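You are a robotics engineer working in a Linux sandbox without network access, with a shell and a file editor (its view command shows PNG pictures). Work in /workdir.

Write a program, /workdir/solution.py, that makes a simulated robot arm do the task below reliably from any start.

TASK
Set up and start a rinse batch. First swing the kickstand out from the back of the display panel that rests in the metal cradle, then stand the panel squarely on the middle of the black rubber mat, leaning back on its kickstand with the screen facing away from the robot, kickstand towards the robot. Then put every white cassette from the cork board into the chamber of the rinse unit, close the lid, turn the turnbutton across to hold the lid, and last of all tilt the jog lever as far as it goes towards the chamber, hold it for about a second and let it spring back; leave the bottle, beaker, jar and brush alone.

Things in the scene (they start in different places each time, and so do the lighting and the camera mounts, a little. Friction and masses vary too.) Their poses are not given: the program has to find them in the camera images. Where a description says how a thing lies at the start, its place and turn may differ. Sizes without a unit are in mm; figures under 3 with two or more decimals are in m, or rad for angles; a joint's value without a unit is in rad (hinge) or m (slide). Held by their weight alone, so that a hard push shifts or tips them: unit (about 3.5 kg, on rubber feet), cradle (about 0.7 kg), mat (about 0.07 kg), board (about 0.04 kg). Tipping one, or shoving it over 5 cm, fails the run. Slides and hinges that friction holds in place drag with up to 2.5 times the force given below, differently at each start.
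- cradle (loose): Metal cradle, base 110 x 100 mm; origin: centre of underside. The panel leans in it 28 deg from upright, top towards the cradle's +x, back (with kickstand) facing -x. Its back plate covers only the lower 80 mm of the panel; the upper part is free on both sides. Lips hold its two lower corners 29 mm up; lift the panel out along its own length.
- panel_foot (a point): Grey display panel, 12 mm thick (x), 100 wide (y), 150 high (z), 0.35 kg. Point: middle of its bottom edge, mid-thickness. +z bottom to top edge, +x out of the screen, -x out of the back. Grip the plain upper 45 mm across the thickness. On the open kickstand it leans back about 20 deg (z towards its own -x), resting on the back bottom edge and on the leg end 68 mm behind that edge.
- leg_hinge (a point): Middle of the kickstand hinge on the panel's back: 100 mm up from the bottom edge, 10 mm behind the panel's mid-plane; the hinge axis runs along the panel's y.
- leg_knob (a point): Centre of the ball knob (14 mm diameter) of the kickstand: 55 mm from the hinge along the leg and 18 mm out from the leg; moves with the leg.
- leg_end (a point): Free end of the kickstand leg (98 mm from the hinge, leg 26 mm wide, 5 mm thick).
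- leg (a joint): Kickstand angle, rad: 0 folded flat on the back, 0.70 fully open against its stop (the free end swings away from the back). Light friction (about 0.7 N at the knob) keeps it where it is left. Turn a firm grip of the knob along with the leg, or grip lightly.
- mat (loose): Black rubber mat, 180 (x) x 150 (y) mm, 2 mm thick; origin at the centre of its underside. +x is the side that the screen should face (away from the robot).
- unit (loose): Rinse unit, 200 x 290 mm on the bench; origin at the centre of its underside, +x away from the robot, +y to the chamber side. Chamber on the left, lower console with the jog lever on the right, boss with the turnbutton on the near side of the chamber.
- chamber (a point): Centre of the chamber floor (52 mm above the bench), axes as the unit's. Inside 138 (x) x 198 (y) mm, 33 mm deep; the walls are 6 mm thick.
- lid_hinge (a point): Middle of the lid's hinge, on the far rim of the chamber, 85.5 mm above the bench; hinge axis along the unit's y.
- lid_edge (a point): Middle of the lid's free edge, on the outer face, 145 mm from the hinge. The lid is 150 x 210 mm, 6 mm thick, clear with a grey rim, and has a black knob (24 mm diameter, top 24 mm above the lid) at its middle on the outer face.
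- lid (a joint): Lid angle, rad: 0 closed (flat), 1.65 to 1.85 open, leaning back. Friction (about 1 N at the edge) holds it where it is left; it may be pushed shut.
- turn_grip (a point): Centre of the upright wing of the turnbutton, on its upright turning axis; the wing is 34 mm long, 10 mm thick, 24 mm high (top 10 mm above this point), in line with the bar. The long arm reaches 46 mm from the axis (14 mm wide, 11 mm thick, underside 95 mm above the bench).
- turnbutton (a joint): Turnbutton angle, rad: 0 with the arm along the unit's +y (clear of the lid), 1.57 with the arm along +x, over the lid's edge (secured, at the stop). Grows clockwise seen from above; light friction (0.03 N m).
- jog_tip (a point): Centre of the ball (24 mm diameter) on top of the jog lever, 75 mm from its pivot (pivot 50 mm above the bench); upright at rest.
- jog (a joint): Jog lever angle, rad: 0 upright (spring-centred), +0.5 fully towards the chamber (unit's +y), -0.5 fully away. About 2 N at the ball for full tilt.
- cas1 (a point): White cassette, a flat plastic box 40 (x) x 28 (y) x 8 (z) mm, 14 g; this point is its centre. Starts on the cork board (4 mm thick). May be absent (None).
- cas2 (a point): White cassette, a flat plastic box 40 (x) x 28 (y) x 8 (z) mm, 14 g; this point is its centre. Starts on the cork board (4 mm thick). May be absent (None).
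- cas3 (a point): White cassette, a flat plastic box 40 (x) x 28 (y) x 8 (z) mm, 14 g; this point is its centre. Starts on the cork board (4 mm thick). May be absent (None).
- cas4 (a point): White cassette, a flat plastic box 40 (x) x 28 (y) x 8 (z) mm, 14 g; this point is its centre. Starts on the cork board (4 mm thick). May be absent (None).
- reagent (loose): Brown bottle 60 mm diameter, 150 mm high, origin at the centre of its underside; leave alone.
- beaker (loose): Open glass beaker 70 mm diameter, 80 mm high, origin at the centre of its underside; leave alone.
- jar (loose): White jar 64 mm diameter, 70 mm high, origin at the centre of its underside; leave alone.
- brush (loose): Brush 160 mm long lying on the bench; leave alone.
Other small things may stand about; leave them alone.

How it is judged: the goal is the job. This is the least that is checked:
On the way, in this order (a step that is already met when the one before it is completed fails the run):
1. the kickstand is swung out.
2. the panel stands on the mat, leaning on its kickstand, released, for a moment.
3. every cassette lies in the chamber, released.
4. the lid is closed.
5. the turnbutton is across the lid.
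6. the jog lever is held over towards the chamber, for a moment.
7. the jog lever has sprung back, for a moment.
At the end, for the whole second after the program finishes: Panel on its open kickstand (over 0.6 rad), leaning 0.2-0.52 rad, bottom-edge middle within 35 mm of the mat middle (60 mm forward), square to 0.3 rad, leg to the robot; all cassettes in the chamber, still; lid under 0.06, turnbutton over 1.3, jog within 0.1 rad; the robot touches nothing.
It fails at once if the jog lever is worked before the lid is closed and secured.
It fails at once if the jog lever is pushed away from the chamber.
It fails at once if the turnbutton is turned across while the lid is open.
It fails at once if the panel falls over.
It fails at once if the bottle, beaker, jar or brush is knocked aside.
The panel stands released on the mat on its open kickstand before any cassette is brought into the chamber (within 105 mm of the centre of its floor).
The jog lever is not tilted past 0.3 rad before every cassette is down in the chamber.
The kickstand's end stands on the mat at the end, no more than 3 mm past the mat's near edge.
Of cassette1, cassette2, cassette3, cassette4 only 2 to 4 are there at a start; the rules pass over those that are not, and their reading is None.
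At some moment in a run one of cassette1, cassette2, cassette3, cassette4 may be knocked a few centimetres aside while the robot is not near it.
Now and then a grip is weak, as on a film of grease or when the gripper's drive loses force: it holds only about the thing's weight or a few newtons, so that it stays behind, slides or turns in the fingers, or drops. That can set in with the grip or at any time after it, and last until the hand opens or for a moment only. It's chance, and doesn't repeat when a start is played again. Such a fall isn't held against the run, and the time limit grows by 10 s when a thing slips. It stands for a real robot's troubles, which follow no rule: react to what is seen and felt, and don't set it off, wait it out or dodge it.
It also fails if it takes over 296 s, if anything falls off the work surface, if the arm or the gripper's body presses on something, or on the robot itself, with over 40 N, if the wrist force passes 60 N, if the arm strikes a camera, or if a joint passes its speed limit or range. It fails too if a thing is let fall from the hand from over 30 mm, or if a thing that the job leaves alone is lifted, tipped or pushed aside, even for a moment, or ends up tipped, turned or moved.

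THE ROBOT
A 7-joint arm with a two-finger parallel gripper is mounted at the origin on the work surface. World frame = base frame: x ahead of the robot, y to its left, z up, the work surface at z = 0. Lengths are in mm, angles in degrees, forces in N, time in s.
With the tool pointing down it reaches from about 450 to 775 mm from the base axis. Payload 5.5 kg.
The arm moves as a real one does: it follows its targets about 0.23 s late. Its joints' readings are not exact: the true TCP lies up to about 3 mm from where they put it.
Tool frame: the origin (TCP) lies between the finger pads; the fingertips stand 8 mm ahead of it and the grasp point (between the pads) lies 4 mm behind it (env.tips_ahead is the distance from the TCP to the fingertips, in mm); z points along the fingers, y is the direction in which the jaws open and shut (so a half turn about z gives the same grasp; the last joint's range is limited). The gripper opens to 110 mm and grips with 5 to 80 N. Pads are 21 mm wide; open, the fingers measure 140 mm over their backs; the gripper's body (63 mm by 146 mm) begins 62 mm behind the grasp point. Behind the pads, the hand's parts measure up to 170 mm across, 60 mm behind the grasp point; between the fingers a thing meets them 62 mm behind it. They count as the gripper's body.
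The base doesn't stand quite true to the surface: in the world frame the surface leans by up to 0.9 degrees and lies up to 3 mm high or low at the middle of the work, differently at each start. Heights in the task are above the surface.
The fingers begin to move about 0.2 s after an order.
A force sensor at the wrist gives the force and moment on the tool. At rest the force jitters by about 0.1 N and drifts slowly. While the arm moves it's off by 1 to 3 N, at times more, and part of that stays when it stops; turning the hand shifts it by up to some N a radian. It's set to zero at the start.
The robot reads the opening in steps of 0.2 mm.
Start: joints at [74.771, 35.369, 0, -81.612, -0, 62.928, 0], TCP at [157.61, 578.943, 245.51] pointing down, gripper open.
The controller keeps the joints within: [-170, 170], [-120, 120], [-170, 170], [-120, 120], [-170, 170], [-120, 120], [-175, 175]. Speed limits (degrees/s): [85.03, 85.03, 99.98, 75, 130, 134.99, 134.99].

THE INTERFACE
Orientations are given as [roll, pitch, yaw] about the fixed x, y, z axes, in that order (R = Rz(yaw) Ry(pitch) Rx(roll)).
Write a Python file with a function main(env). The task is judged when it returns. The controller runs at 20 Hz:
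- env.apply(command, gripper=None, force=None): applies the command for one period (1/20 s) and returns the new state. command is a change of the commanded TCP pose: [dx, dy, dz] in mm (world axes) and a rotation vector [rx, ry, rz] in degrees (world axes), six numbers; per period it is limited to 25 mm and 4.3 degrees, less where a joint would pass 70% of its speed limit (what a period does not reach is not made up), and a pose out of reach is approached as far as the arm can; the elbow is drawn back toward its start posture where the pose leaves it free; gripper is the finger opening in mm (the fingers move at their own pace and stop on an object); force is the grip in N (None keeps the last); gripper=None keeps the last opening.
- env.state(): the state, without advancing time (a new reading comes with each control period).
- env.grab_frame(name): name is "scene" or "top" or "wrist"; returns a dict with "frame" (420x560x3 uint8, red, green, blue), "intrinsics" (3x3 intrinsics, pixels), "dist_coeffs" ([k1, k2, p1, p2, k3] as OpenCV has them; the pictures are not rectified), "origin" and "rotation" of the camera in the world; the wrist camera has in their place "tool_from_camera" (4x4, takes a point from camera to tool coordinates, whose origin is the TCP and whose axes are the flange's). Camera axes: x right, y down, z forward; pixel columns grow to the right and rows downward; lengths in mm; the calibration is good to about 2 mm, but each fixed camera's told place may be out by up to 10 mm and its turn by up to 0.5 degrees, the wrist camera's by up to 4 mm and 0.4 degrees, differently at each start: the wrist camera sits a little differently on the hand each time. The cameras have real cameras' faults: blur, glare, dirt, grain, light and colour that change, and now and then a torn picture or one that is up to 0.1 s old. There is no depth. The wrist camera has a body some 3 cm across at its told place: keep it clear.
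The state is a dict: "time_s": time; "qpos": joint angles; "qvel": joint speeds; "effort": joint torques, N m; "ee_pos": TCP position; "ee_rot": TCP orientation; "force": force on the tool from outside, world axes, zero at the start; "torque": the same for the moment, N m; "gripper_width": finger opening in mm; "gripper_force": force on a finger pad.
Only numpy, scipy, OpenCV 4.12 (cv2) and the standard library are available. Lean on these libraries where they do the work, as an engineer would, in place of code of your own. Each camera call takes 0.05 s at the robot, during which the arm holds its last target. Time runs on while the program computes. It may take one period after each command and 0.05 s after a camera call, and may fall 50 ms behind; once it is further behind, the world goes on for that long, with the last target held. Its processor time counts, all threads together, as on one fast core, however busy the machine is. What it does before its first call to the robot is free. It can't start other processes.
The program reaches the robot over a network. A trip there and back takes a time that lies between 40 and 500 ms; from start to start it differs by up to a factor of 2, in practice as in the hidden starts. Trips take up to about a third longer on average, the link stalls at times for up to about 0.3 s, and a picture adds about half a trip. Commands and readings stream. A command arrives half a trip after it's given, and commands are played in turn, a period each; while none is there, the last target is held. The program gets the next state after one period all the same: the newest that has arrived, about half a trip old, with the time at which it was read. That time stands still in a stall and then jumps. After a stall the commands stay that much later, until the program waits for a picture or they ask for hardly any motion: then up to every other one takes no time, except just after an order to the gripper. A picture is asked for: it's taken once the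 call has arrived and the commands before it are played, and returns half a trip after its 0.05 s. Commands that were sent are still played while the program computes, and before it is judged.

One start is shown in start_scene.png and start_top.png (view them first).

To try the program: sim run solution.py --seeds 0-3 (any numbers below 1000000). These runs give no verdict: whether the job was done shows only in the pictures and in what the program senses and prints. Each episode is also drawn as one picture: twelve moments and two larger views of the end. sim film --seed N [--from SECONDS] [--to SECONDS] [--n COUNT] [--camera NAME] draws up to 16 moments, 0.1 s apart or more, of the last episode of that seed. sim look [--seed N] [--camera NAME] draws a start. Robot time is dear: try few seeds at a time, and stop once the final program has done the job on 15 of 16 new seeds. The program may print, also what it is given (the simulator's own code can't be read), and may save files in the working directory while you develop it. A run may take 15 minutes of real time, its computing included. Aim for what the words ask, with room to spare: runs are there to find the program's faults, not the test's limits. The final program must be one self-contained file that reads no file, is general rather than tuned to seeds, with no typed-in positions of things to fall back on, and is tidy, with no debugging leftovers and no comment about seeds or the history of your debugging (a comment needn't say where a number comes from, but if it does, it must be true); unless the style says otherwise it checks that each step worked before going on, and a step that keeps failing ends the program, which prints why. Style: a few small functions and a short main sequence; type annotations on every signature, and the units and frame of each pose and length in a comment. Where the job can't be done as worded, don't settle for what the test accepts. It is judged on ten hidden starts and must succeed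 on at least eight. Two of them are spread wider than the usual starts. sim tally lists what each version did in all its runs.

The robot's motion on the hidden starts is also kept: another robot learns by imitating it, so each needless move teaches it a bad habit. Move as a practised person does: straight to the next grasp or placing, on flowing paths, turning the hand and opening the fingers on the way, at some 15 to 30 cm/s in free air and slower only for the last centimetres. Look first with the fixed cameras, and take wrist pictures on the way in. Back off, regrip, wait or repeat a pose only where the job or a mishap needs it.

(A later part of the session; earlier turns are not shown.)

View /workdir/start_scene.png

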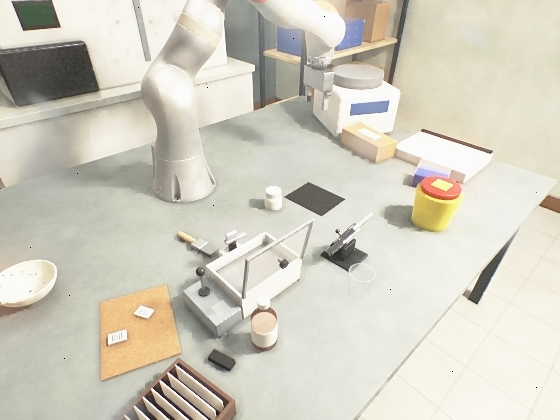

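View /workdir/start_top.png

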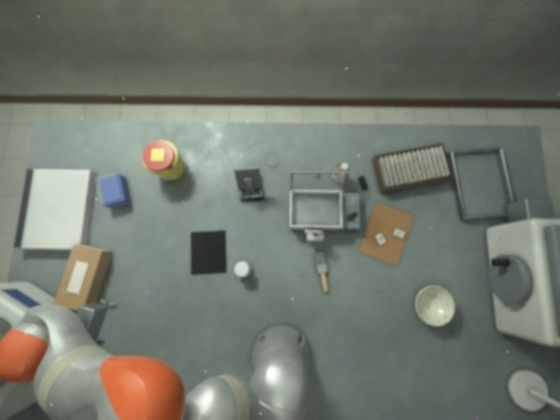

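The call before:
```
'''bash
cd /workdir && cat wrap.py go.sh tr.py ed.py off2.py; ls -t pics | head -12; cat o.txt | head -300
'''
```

```text

import pickle as _pk, functools as _ft
_main=main; _L=dict(steps=[],pics=[],marks=[])
np.set_printoptions(precision=1,suppress=True,linewidth=200)
class _Env:
    def __init__(s,e): s.e=e; s.t=0
    def state(s): return s.e.state()
    def apply(s,c,g=None,f=None):
        st=s.e.apply(c,g,f); s.t=st['time_s']; _L['steps'].append((np.array(c),g,f,st)); return st
    def grab_frame(s,n):
        f=s.e.grab_frame(n); _L['pics'].append((n,f,s.e.state())); return f
def _wrap(name,show):
    fn=globals()[name]
    def w(*a,**k):
        t=_E.t; r=fn(*a,**k); _L['marks'].append((name,t,_E.t)); print('%s %.1f-%.1f'%(name,t,_E.t),show(a,r)); return r
    globals()[name]=w
_w=lambda a,r:{k:v.round(1).tolist() for k,v in a[1].values.items() if k in('bench','cradle','unit','mat')}
_n=lambda a,r:r if isinstance(r,(bool,np.bool_)) else ''
for _k,_s in dict(survey=_w,look_closer=_w,open_kickstand=_n,centre_grip=lambda a,r:(r,a[0].width()),plan_panel=lambda a,r:(r.size,to_coords(a[1]@r.grip),to_coords(r.stand@r.grip)),lift_panel=_n,stand_panel=_n,
   take_cassette=lambda a,r:(r,a[2].cassette.spot,round(a[2].cassette.score,2),a[2].size,round(a[0].width(),1),(a[0].coords[:3]-a[2].grasp[:3,3])[2].round(1)),deliver=_n,find_stray=lambda a,r:r,close_lid=_w,secure_lid=_n,jog=_n).items(): _wrap(_k,_s)
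_touch=Arm.touch
def _t(s,d,*a):
    p=s.coords[:3].copy();t=_E.t; r=_touch(s,d,*a); print('  touch %.1f-%.1f'%(t,_E.t),None if r is None else round((r-p)@np.array(d),1)); return r
Arm.touch=_t
def main(env):
    global _E
    _E=_Env(env)
    try: _main(_E)
    finally:
        tag='%d'%(_L['pics'][0][1]['origin'][0]*1000); print('TAG',tag,'wrist',_L['pics'][6][1]['frame'].mean().round()); _pk.dump(_L,open(f'd/t{tag}.pkl','wb'))
        F=np.array([[s[3]['time_s'],np.linalg.norm(s[3]['force'])] for s in _L['steps']])
        print('peaks',{n:round(F[(F[:,0]>a)&(F[:,0]<=b+.3),1].max()) for n,a,b in _L['marks'] if n in('open_kickstand','lift_panel','stand_panel','close_lid','secure_lid','jog')},'cas',[round(F[(F[:,0]>a+.4)&(F[:,0]<=b+.3),1].max()) for n,a,b in _L['marks'] if n in('take_cassette','deliver')])
cat solution.py wrap.py > dev.py; sim run dev.py --seeds $1 > o.txt; grep -v '^  printed' o.txt | cut -c1-260
python3 - <<'P'
import re,os
for b in re.split(r'(?m)^(?=seed \d+: )',open('o.txt').read()):
    m=re.search(r'TAG (\d+)',b)
    if m and os.path.exists(f'd/t{m[1]}.pkl'): os.rename(f'd/t{m[1]}.pkl','d/r%s.pkl'%re.match(r'seed (\d+)',b)[1])
P
import pickle,sys,numpy as np
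np.set_printoptions(precision=1,suppress=True,linewidth=200,sign=' ')
L=pickle.load(open(f'd/r{sys.argv[1]}.pkl','rb')); a,b=map(float,sys.argv[2:4]); k=int(sys.argv[4]) if len(sys.argv)>4 else 1
p=L['pics'][0][2]['ee_pos'].copy()
for i,(c,g,f,s) in enumerate(L['steps']):
    p=p+c[:3]
    if a<=s['time_s']<=b and i%k==0: print('%.2f'%s['time_s'],p,s['ee_pos']-p,'F',s['force'],'T',(s['torque']*100).round(),'g',round(g),f,round(s['gripper_width'],1),round(s['gripper_force'],1))
s=open('solution.py').read()
def rep(a,b):
    global s
    assert s.count(a)==1,(s.count(a),a)
    s=s.replace(a,b)
def between(a,b,new):
    global s
    i=s.index(a); j=s.index(b,i); s=s[:i]+new+s[j:]
def save(): open('solution.py','w').write(s)
from off import *
cv2.setNumThreads(0)
def overlay(w,view,items,size=320,pad=8):
    cam=w.camera(view); parts=[(p,cam@T) for s,T in items for p in s]
    P=np.vstack([at(T,p.points) for p,T in parts]); uv=project(view,P[P[:,2]>5]); lo=np.maximum(uv.min(0)-pad,0).astype(int); hi=np.minimum(uv.max(0)+pad,view.image.shape[1::-1]).astype(int)
    L,_,_=render(view,parts,lo,hi-lo); im=view.image[lo[1]:hi[1],lo[0]:hi[0],::-1]; im=np.clip(im*200/max(np.percentile(im,90),20),0,255).astype('u1')
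    k=size/max(hi-lo); im=cv2.resize(im,None,fx=k,fy=k,interpolation=cv2.INTER_CUBIC); L=cv2.resize(L.astype('u1'),im.shape[1::-1],interpolation=cv2.INTER_NEAREST_EXACT)
    e=(L!=np.roll(L,1,0))|(L!=np.roll(L,1,1)); im[e]=im[e]*.4+np.array([0,0,255])*.6
    o=np.zeros((size,size,3),'u1'); o[:im.shape[0],:im.shape[1]]=im[:size,:size]; return o
def sheet(ims,c,name='pics/z.png'):
    ims=ims+[ims[0]*0]*(-len(ims)%c); cv2.imwrite(name,np.vstack([np.hstack(ims[i:i+c]) for i in range(0,len(ims),c)]))
if __name__=='__main__':
  ims=[]
  for s in range(32):
    a=Arm(Env(pickle.load(open(f'd/s{s}.pkl','rb')))); w=World(); V=survey(a,w)
    print(s,*[w.values[k] for k in SPREAD],[round(m.score) for (i,n),(v,t,m) in w.sightings.items() if n=='hand'])
    ims.append(overlay(w,V['scene'],[(gripper_shape(110)+FLANGE,a.tool())],240))
  sheet(ims,8)
film_64_28.png
film_64_27.png
film_64_24.png
film_64_22.png
film_64_18.png
film_64_13.png
film_64_10.png
film_64_7.png
z.png
part_2_24.png
film_56_24.png
film_56_12.png
seed 24: ran (80.34 s, 2.42 s of it while the program computed)
  peaks (forces smoothed over 0.04 s; joint_speed as a share of its limit): {'wrist_N': 25.32, 'joint_speed': 0.58}
  printed:
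    survey 0.0-0.0 {'bench': [0.5, 0.5, -0.4], 'mat': [347.8, 376.8, 6.7], 'unit': [517.5, 76.5, 0.3], 'cradle': [537.8, 318.3, -6.1]}
    look_closer 4.1-4.6 {'bench': [-1.8, 0.7, -0.8], 'mat': [354.1, 371.5, 6.4], 'unit': [523.6, 70.5, 0.2], 'cradle': [545.7, 311.9, -6.5]}
    centre_grip 6.5-7.3 (array([0., 0., 0.]), 13.216000000000001)
    open_kickstand 0.0-9.3 
    plan_panel 9.3-9.3 (12, array([572.1, 307. , 133.1,   3.8,  27. ,  83.7]), array([336.5, 368.3, 119.7,   2.7, -18.7,  96.3]))
    centre_grip 12.3-13.2 (array([0., 0., 0.]), 12.544)
    lift_panel 9.3-17.1 True
    stand_panel 9.3-19.0 
    look_closer 23.1-23.8 {'bench': [-0.7, 0.5, -0.8], 'mat': [354.1, 371.0, 6.4], 'unit': [523.8, 68.6, 0.2], 'cradle': [545.8, 311.6, -6.6]}
      touch 25.7-28.0 4.6
    take_cassette 23.8-28.6 (True, array([ 462.6, -273.7,   84. ]), 0.43, np.float64(28.0), 27.8, np.float64(0.4))
    deliver 28.6-31.9 True
    take_cassette 34.6-36.4 (True, array([ 564.9, -227. ,   64. ]), 0.56, np.float64(28.0), 27.8, np.float64(0.0))
    deliver 36.4-36.8 False
    take_cassette 38.1-39.8 (True, array([ 564.4, -227.3,   64. ]), 0.55, np.float64(28.0), 27.8, np.float64(0.0))
    deliver 39.8-42.8 True
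    take_cassette 46.0-48.0 (True, array([ 481.1, -361.3,   24. ]), 0.5, np.float64(28.0), 27.8, np.float64(0.0))
    deliver 48.0-51.6 True
    take_cassette 55.5-57.4 (True, array([ 570.8, -320. ,  132. ]), 0.54, np.float64(28.0), 28.0, np.float64(0.0))
    deliver 57.4-61.4 True
      touch 65.4-66.5 1.5
    close_lid 61.4-66.5 {'bench': [-0.5, 0.5, -0.8], 'mat': [354.1, 371.0, 6.4], 'unit': [523.8, 68.5, 0.2], 'cradle': [545.7, 311.6, -6.6]}
    secure_lid 66.5-71.4 
      touch 73.7-75.5 3.1
    jog 71.4-78.6 
    The rinse batch is started.
    TAG 349423 wrist 164.0
    peaks {'open_kickstand': 6, 'lift_panel': 22, 'stand_panel': 22, 'close_lid': 27, 'secure_lid': 27, 'jog': 14} cas [18, 3, 8, 2, 10, 3, 10, 3, 7, 4]
seed 7: ran (85.02 s, 2.02 s of it while the program computed)
  peaks (forces smoothed over 0.04 s; joint_speed as a share of its limit): {'wrist_N': 24.52, 'joint_speed': 0.58}
  printed:
    survey 0.0-0.0 {'bench': [0.7, 0.3, -0.0], 'mat': [323.3, 304.8, 3.7], 'unit': [587.2, 44.1, -3.4], 'cradle': [557.8, 283.9, 42.7]}
    look_closer 4.0-4.6 {'bench': [1.1, 0.6, -0.1], 'mat': [327.4, 303.5, 3.8], 'unit': [591.3, 43.8, -3.3], 'cradle': [561.2, 283.9, 41.5]}
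    centre_grip 6.3-7.1 (array([0., 0., 0.]), 13.216000000000001)
    open_kickstand 0.0-9.1 
    plan_panel 9.1-9.1 (12, array([582.3, 301.4, 134.9, -32.8,   6.2, 136.6]), array([311.2, 301.3, 123.7, -18.6, -18.6,  90.5]))
    centre_grip 12.0-13.2 (array([0., 0., 0.]), 12.319999999999999)
    lift_panel 9.1-17.1 True
    stand_panel 9.1-19.4 
    look_closer 24.2-24.8 {'bench': [1.1, 0.5, -0.1], 'mat': [326.6, 303.0, 3.7], 'unit': [590.9, 42.2, -3.4], 'cradle': [561.0, 283.8, 41.5]}
      touch 26.4-29.5 6.1
    take_cassette 24.8-30.2 (True, array([ 555.6, -290. ,  164. ]), 0.59, np.float64(28.0), 28.0, np.float64(-1.1))
    deliver 30.2-34.0 True
    take_cassette 37.5-39.2 (True, array([ 421.4, -277.8,  152. ]), 0.55, np.float64(28.0), 27.8, np.float64(0.0))
    deliver 39.2-39.7 False
    take_cassette 41.1-42.8 (True, array([ 421.4, -277.8,  152. ]), 0.56, np.float64(28.0), 27.8, np.float64(0.0))
    deliver 42.8-46.9 True
    take_cassette 50.4-52.1 (True, array([ 557.9, -354.4,  160. ]), 0.57, np.float64(28.0), 27.8, np.float64(0.0))
    deliver 52.1-55.9 True
    take_cassette 59.3-61.2 (True, array([ 466.1, -318.2,  148. ]), 0.54, np.float64(28.0), 27.8, np.float64(0.0))
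    deliver 61.2-65.1 True
      touch 69.0-70.7 2.6
    close_lid 65.1-70.7 {'bench': [0.5, 0.6, -0.1], 'mat': [326.5, 303.2, 3.7], 'unit': [590.6, 42.7, -3.4], 'cradle': [560.9, 283.9, 41.5]}
    secure_lid 70.7-75.8 
      touch 78.1-80.3 4.6
    jog 75.8-83.3 
    The rinse batch is started.
    TAG 327495 wrist 47.0
    peaks {'open_kickstand': 6, 'lift_panel': 22, 'stand_panel': 22, 'close_lid': 26, 'secure_lid': 26, 'jog': 15} cas [17, 3, 10, 3, 11, 3, 8, 3, 3, 3]
seed 10: ran (69.73 s, 2.84 s of it while the program computed)
  peaks (forces smoothed over 0.04 s; joint_speed as a share of its limit): {'wrist_N': 30.9, 'joint_speed': 0.58}
  printed:
    survey 0.0-0.0 {'bench': [0.5, 0.7, 0.2], 'mat': [453.3, 302.8, 4.7], 'unit': [553.4, -5.7, -5.0], 'cradle': [661.9, 211.0, 13.3]}
    look_closer 4.8-5.7 {'bench': [-0.1, 0.8, 0.1], 'mat': [455.1, 302.7, 4.7], 'unit': [555.7, -5.3, -4.9], 'cradle': [663.9, 210.8, 13.6]}
    centre_grip 7.6-8.5 (array([0., 0., 0.]), 13.216000000000001)
    open_kickstand 0.0-10.7 
    plan_panel 10.7-10.7 (100, array([689.9, 215.3, 129.9,  -2.5,  13.7,  13.7]), array([448.5, 300.5, 122.1,   3. , -27.8,   4.5]))
    centre_grip 12.4-13.0 (array([0., 0., 0.]), 99.904)
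    lift_panel 10.7-17.4 True
    stand_panel 10.7-19.4 
    look_closer 24.7-25.2 {'bench': [0.5, 0.4, 0.2], 'mat': [454.8, 301.5, 4.9], 'unit': [556.2, -8.3, -4.8], 'cradle': [664.1, 210.5, 13.7]}
      touch 26.9-29.7 3.3
    take_cassette 25.2-30.4 (True, array([ 388. , -337.9,   40. ]), 0.3, np.float64(28.0), 27.8, np.float64(1.7))
    deliver 30.4-34.0 True
    take_cassette 37.6-39.5 (True, array([ 422.9, -408.4,  176. ]), 0.59, np.float64(28.0), 27.8, np.float64(0.0))
    deliver 39.5-43.3 True
    take_cassette 46.9-48.7 (True, array([ 499.1, -333.9,  132. ]), 0.51, np.float64(28.0), 27.8, np.float64(0.0))
    deliver 48.7-52.8 True
    Stopped: the cassettes keep being missed or dropped.
    TAG 391880 wrist 104.0
    peaks {'open_kickstand': 5, 'lift_panel': 7, 'stand_panel': 18} cas [32, 3, 10, 3, 5, 3]
seed 13: ran (63.09 s, 1.56 s of it while the program computed)
  peaks (forces smoothed over 0.04 s; joint_speed as a share of its limit): {'wrist_N': 24.52, 'joint_speed': 0.57}
  printed:
    survey 0.0-0.0 {'bench': [0.3, 0.2, 0.2], 'mat': [465.3, 483.8, 15.9], 'unit': [549.4, -127.1, -3.2], 'cradle': [676.3, 169.5, -16.5]}
    look_closer 4.8-5.4 {'bench': [0.9, 0.4, 0.4], 'mat': [468.8, 480.5, 16.0], 'unit': [552.3, -128.9, -3.2], 'cradle': [679.2, 168.0, -17.0]}
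    centre_grip 7.2-8.1 (array([0., 0., 0.]), 13.216000000000001)
    open_kickstand 0.0-10.6 
    plan_panel 10.6-10.6 (12, array([707.4, 158.8, 131.6,  37.5,  15.5,  65.3]), array([454.3, 475.3, 124.5,  34.1,  -7. , 110.7]))
    centre_grip 13.5-14.7 (array([0., 0., 0.]), 12.544)
    lift_panel 10.6-19.0 True
    stand_panel 10.6-21.3 
    look_closer 26.5-27.2 {'bench': [1.0, 0.3, 0.5], 'mat': [469.7, 481.0, 15.8], 'unit': [550.7, -128.7, -3.4], 'cradle': [678.9, 168.1, -16.8]}
      touch 29.0-31.9 6.0
    take_cassette 27.2-32.5 (True, array([ 492.6, -429. ,   80. ]), 0.35, np.float64(28.0), 27.8, np.float64(-1.0))
    deliver 32.5-35.6 True
    take_cassette 38.6-40.4 (True, array([ 435.2, -511.5,   68. ]), 0.55, np.float64(28.0), 27.8, np.float64(0.0))
    deliver 40.4-43.5 True
      touch 47.5-49.3 4.4
    close_lid 43.5-49.3 {'bench': [0.7, 0.4, 0.5], 'mat': [469.9, 480.8, 15.8], 'unit': [550.5, -128.5, -3.4], 'cradle': [678.9, 168.2, -16.8]}
    secure_lid 49.3-54.4 
      touch 56.7-58.4 3.2
    jog 54.4-61.5 
    The rinse batch is started.
    TAG 387753 wrist 90.0
    peaks {'open_kickstand': 6, 'lift_panel': 22, 'stand_panel': 22, 'close_lid': 26, 'secure_lid': 26, 'jog': 13} cas [17, 3, 8, 3]
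seed 18: ran (73.36 s, 1.69 s of it while the program computed)
  peaks (forces smoothed over 0.04 s; joint_speed as a share of its limit): {'wrist_N': 19.13, 'joint_speed': 0.58}
  printed:
    survey 0.0-0.0 {'bench': [0.1, 0.6, -0.3], 'mat': [480.6, 221.4, 13.8], 'unit': [588.5, 16.8, -5.9], 'cradle': [466.7, 367.4, 20.6]}
    look_closer 3.8-4.5 {'bench': [0.2, 0.6, -0.4], 'mat': [481.3, 222.4, 13.9], 'unit': [589.5, 18.0, -5.8], 'cradle': [467.3, 368.5, 20.7]}
    centre_grip 6.1-6.9 (array([0., 0., 0.]), 13.216000000000001)
    open_kickstand 0.0-8.8 
    plan_panel 8.8-8.8 (12, array([493. , 377.1, 134.5,  -9.3,  25.8, 110.8]), array([464.9, 217.3, 121.8,   4.9, -17.9, 103.8]))
    centre_grip 11.8-12.7 (array([0., 0., 0.]), 12.319999999999999)
    lift_panel 8.8-16.4 True
    stand_panel 8.8-18.2 
    look_closer 22.2-22.8 {'bench': [0.7, 0.6, -0.4], 'mat': [482.3, 220.2, 13.8], 'unit': [590.4, 15.5, -5.9], 'cradle': [468.5, 366.6, 20.6]}
      touch 24.3-25.9 2.7
    take_cassette 22.8-26.5 (True, array([ 386.1, -332.8,   84. ]), 0.36, np.float64(28.0), 27.8, np.float64(2.3))
    deliver 26.5-29.9 True
    take_cassette 32.8-34.6 (True, array([ 510.7, -336.1,   60. ]), 0.7, np.float64(28.0), 27.8, np.float64(0.0))
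    deliver 34.6-37.8 True
    take_cassette 40.8-42.5 (True, array([ 493.4, -278.6,  172. ]), 0.7, np.float64(28.0), 27.8, np.float64(0.0))
    deliver 42.5-46.0 True
    take_cassette 48.5-50.2 (True, array([ 436.3, -270.9,   80. ]), 0.65, np.float64(28.0), 27.8, np.float64(0.0))
    deliver 50.2-53.0 True
      touch 56.9-58.6 4.3
    close_lid 53.0-58.6 {'bench': [2.2, 0.5, -0.3], 'mat': [483.5, 218.8, 13.9], 'unit': [591.5, 14.2, -5.9], 'cradle': [469.4, 365.0, 20.7]}
    secure_lid 58.6-63.6 
      touch 65.9-68.5 4.8
    jog 63.6-71.6 
    The rinse batch is started.
    TAG 346799 wrist 2.0
    peaks {'open_kickstand': 7, 'lift_panel': 13, 'stand_panel': 17, 'close_lid': 20, 'secure_lid': 20, 'jog': 12} cas [20, 3, 10, 3, 10, 3, 13, 4]
seed 22: ran (83.38 s, 1.57 s of it while the program computed)
  peaks (forces smoothed over 0.04 s; joint_speed as a share of its limit): {'wrist_N': 28.18, 'joint_speed': 0.57}
  printed:
    survey 0.0-0.0 {'bench': [-0.0, -0.4, 0.7], 'mat': [632.9, 288.4, -1.9], 'unit': [531.4, 77.0, 2.8], 'cradle': [420.1, 371.5, 3.1]}
    look_closer 4.0-4.6 {'bench': [-0.5, -0.2, 0.6], 'mat': [635.8, 288.5, -1.8], 'unit': [534.5, 77.0, 2.9], 'cradle': [422.9, 371.4, 3.3]}
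    centre_grip 6.5-7.5 (array([0., 0., 0.]), 13.216000000000001)
    open_kickstand 0.0-10.0 
    plan_panel 10.0-10.0 (12, array([452.8, 373.6, 129.8,  -1.8,  28.6,  93.2]), array([621.1, 289.5, 117.4,  -0.8, -17.4,  88.2]))
    centre_grip 12.8-14.0 (array([0., 0., 0.]), 12.319999999999999)
    lift_panel 10.0-17.0 True
    stand_panel 10.0-19.1 
    look_closer 23.1-23.8 {'bench': [-0.5, -0.3, 0.7], 'mat': [636.4, 287.4, -1.9], 'unit': [534.9, 75.8, 2.8], 'cradle': [423.4, 370.4, 3.3]}
      touch 25.5-29.1 7.0
    take_cassette 23.8-29.7 (True, array([ 540.5, -213.8,   52. ]), 0.44, np.float64(28.0), 27.8, np.float64(-2.0))
    deliver 29.7-33.1 True
      touch 37.6-41.5 7.3
    take_cassette 36.5-42.1 (True, array([ 491.5, -334.1,   28. ]), 0.55, np.float64(28.0), 27.8, np.float64(-2.3))
    deliver 42.1-45.9 True
    take_cassette 49.2-51.0 (True, array([ 456.3, -273.3,    4. ]), 0.55, np.float64(28.0), 27.8, np.float64(0.0))
    deliver 51.0-54.7 True
    take_cassette 58.2-60.0 (True, array([ 578.9, -294. ,  156. ]), 0.61, np.float64(28.0), 28.0, np.float64(0.0))
    deliver 60.0-63.7 True
      touch 67.7-69.8 3.7
    close_lid 63.7-69.8 {'bench': [-2.1, -0.2, 0.7], 'mat': [635.5, 288.8, -1.9], 'unit': [533.7, 77.2, 2.8], 'cradle': [422.3, 372.2, 3.2]}
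    secure_lid 69.8-74.7 
      touch 77.0-78.6 4.3
    jog 74.7-81.7 
    The rinse batch is started.
    TAG 350946 wrist 0.0
    peaks {'open_kickstand': 5, 'lift_panel': 14, 'stand_panel': 16, 'close_lid': 30, 'secure_lid': 30, 'jog': 13} cas [24, 3, 20, 3, 12, 3, 8, 3]
seed 27: stopped at 45.45 s: the arm or the gripper's body pressed on something with over 40 N (gripper body/arm wrist3 on jog_c1) (45.45 s, 2.07 s of it while the program computed)
  peaks (forces smoothed over 0.04 s; joint_speed as a share of its limit): {'wrist_N': 41.57, 'joint_speed': 0.57}
  printed:
    survey 0.0-0.0 {'bench': [1.8, 0.5, -0.2], 'mat': [489.9, 472.2, 1.5], 'unit': [589.2, 11.1, -2.3], 'cradle': [630.0, 228.4, -14.2]}
    look_closer 4.7-5.3 {'bench': [0.2, 0.8, -0.1], 'mat': [491.6, 471.0, 1.4], 'unit': [589.5, 10.5, -2.4], 'cradle': [631.5, 228.5, -15.9]}
    centre_grip 7.1-7.8 (array([0., 0., 0.]), 13.216000000000001)
    open_kickstand 0.0-10.4 
    plan_panel 10.4-10.4 (12, array([658.7, 218.9, 134. ,  18.3,  23.7,  71.8]), array([475.4, 468.9, 126.3,  11.4, -17.7,  92.9]))
    centre_grip 13.4-14.5 (array([0., 0., 0.]), 12.319999999999999)
    lift_panel 10.4-18.5 True
    stand_panel 10.4-20.8 
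    look_closer 25.4-25.9 {'bench': [0.7, 0.5, -0.1], 'mat': [491.6, 471.4, 1.4], 'unit': [589.2, 8.9, -2.5], 'cradle': [631.6, 228.1, -16.0]}
      touch 28.3-28.6 -2.8
    take_cassette 25.9-29.2 (False, array([ 511.8, -331. ,   20. ]), 0.18, np.float64(28.0), 6.3, np.float64(7.8))
      touch 33.2-36.3 4.1
    take_cassette 31.6-37.0 (True, array([ 516.6, -332.1,   72. ]), 0.2, np.float64(28.0), 27.8, np.float64(0.9))
    deliver 37.0-39.9 False
    TAG 339973 wrist 117.0
    peaks {'open_kickstand': 6, 'lift_panel': 23, 'stand_panel': 23} cas [19, 22, 3]
seed 28: ran (74.52 s, 1.98 s of it while the program computed)
  peaks (forces smoothed over 0.04 s; joint_speed as a share of its limit): {'wrist_N': 20.21, 'joint_speed': 0.58}
  printed:
    survey 0.0-0.0 {'bench': [-0.9, -0.2, -0.3], 'mat': [502.0, 404.7, 15.9], 'unit': [525.4, -15.2, -6.2], 'cradle': [644.9, 219.9, 35.1]}
    look_closer 4.8-5.3 {'bench': [0.4, -0.0, -0.3], 'mat': [509.4, 397.2, 15.8], 'unit': [531.7, -21.2, -6.2], 'cradle': [652.0, 213.2, 34.9]}
    centre_grip 7.0-7.8 (array([0., 0., 0.]), 13.216000000000001)
    open_kickstand 0.0-10.1 
    plan_panel 10.1-10.1 (100, array([673.1, 228.4, 128.2, -10.3,  14.5,  34.8]), array([494.5, 393.2, 116. ,   7.6, -27.3,  15.8]))
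    centre_grip 12.0-12.5 (array([0., 0., 0.]), 99.904)
    lift_panel 10.1-16.6 True
    stand_panel 10.1-18.5 
    look_closer 23.6-24.1 {'bench': [1.0, -0.1, -0.3], 'mat': [509.5, 397.6, 15.7], 'unit': [530.8, -21.0, -6.3], 'cradle': [651.9, 213.1, 34.8]}
      touch 25.7-28.2 5.0
    take_cassette 24.1-28.9 (True, array([ 475.3, -349.1,  104. ]), 0.43, np.float64(28.0), 28.0, np.float64(-0.0))
    deliver 28.9-32.1 True
    take_cassette 34.9-36.6 (True, array([ 572.9, -330.7,   64. ]), 0.55, np.float64(28.0), 28.0, np.float64(0.0))
    deliver 36.6-39.7 True
    take_cassette 42.5-44.2 (True, array([ 556.5, -405.9,   84. ]), 0.53, np.float64(28.0), 28.0, np.float64(0.0))
    deliver 44.2-47.3 True
    take_cassette 50.7-52.5 (True, array([ 415.1, -458.2,  156. ]), 0.42, np.float64(28.0), 27.8, np.float64(0.0))
    deliver 52.5-56.3 True
      touch 60.3-61.4 1.9
    close_lid 56.3-61.4 {'bench': [1.0, -0.1, -0.3], 'mat': [509.5, 397.6, 15.7], 'unit': [530.8, -21.0, -6.3], 'cradle': [651.9, 213.1, 34.8]}
    secure_lid 61.4-66.1 
      touch 68.4-70.0 4.7
    jog 66.1-73.0 
    The rinse batch is started.
    TAG 360253 wrist 67.0
    peaks {'open_kickstand': 5, 'lift_panel': 4, 'stand_panel': 17, 'close_lid': 23, 'secure_lid': 23, 'jog': 14} cas [20, 3, 11, 3, 9, 3, 8, 3]
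seed 7 drawn, picture: /workdir/pics/film_64_7.png
seed 10 drawn, picture: /workdir/pics/film_64_10.png
seed 13 drawn, picture: /workdir/pics/film_64_13.png
seed 18 drawn, picture: /workdir/pics/film_64_18.png
seed 22 drawn, picture: /workdir/pics/film_64_22.png
seed 24 drawn, picture: /workdir/pics/film_64_24.png
seed 27 drawn, picture: /workdir/pics/film_64_27.png
seed 28 drawn, picture: /workdir/pics/film_64_28.png
8 run
```

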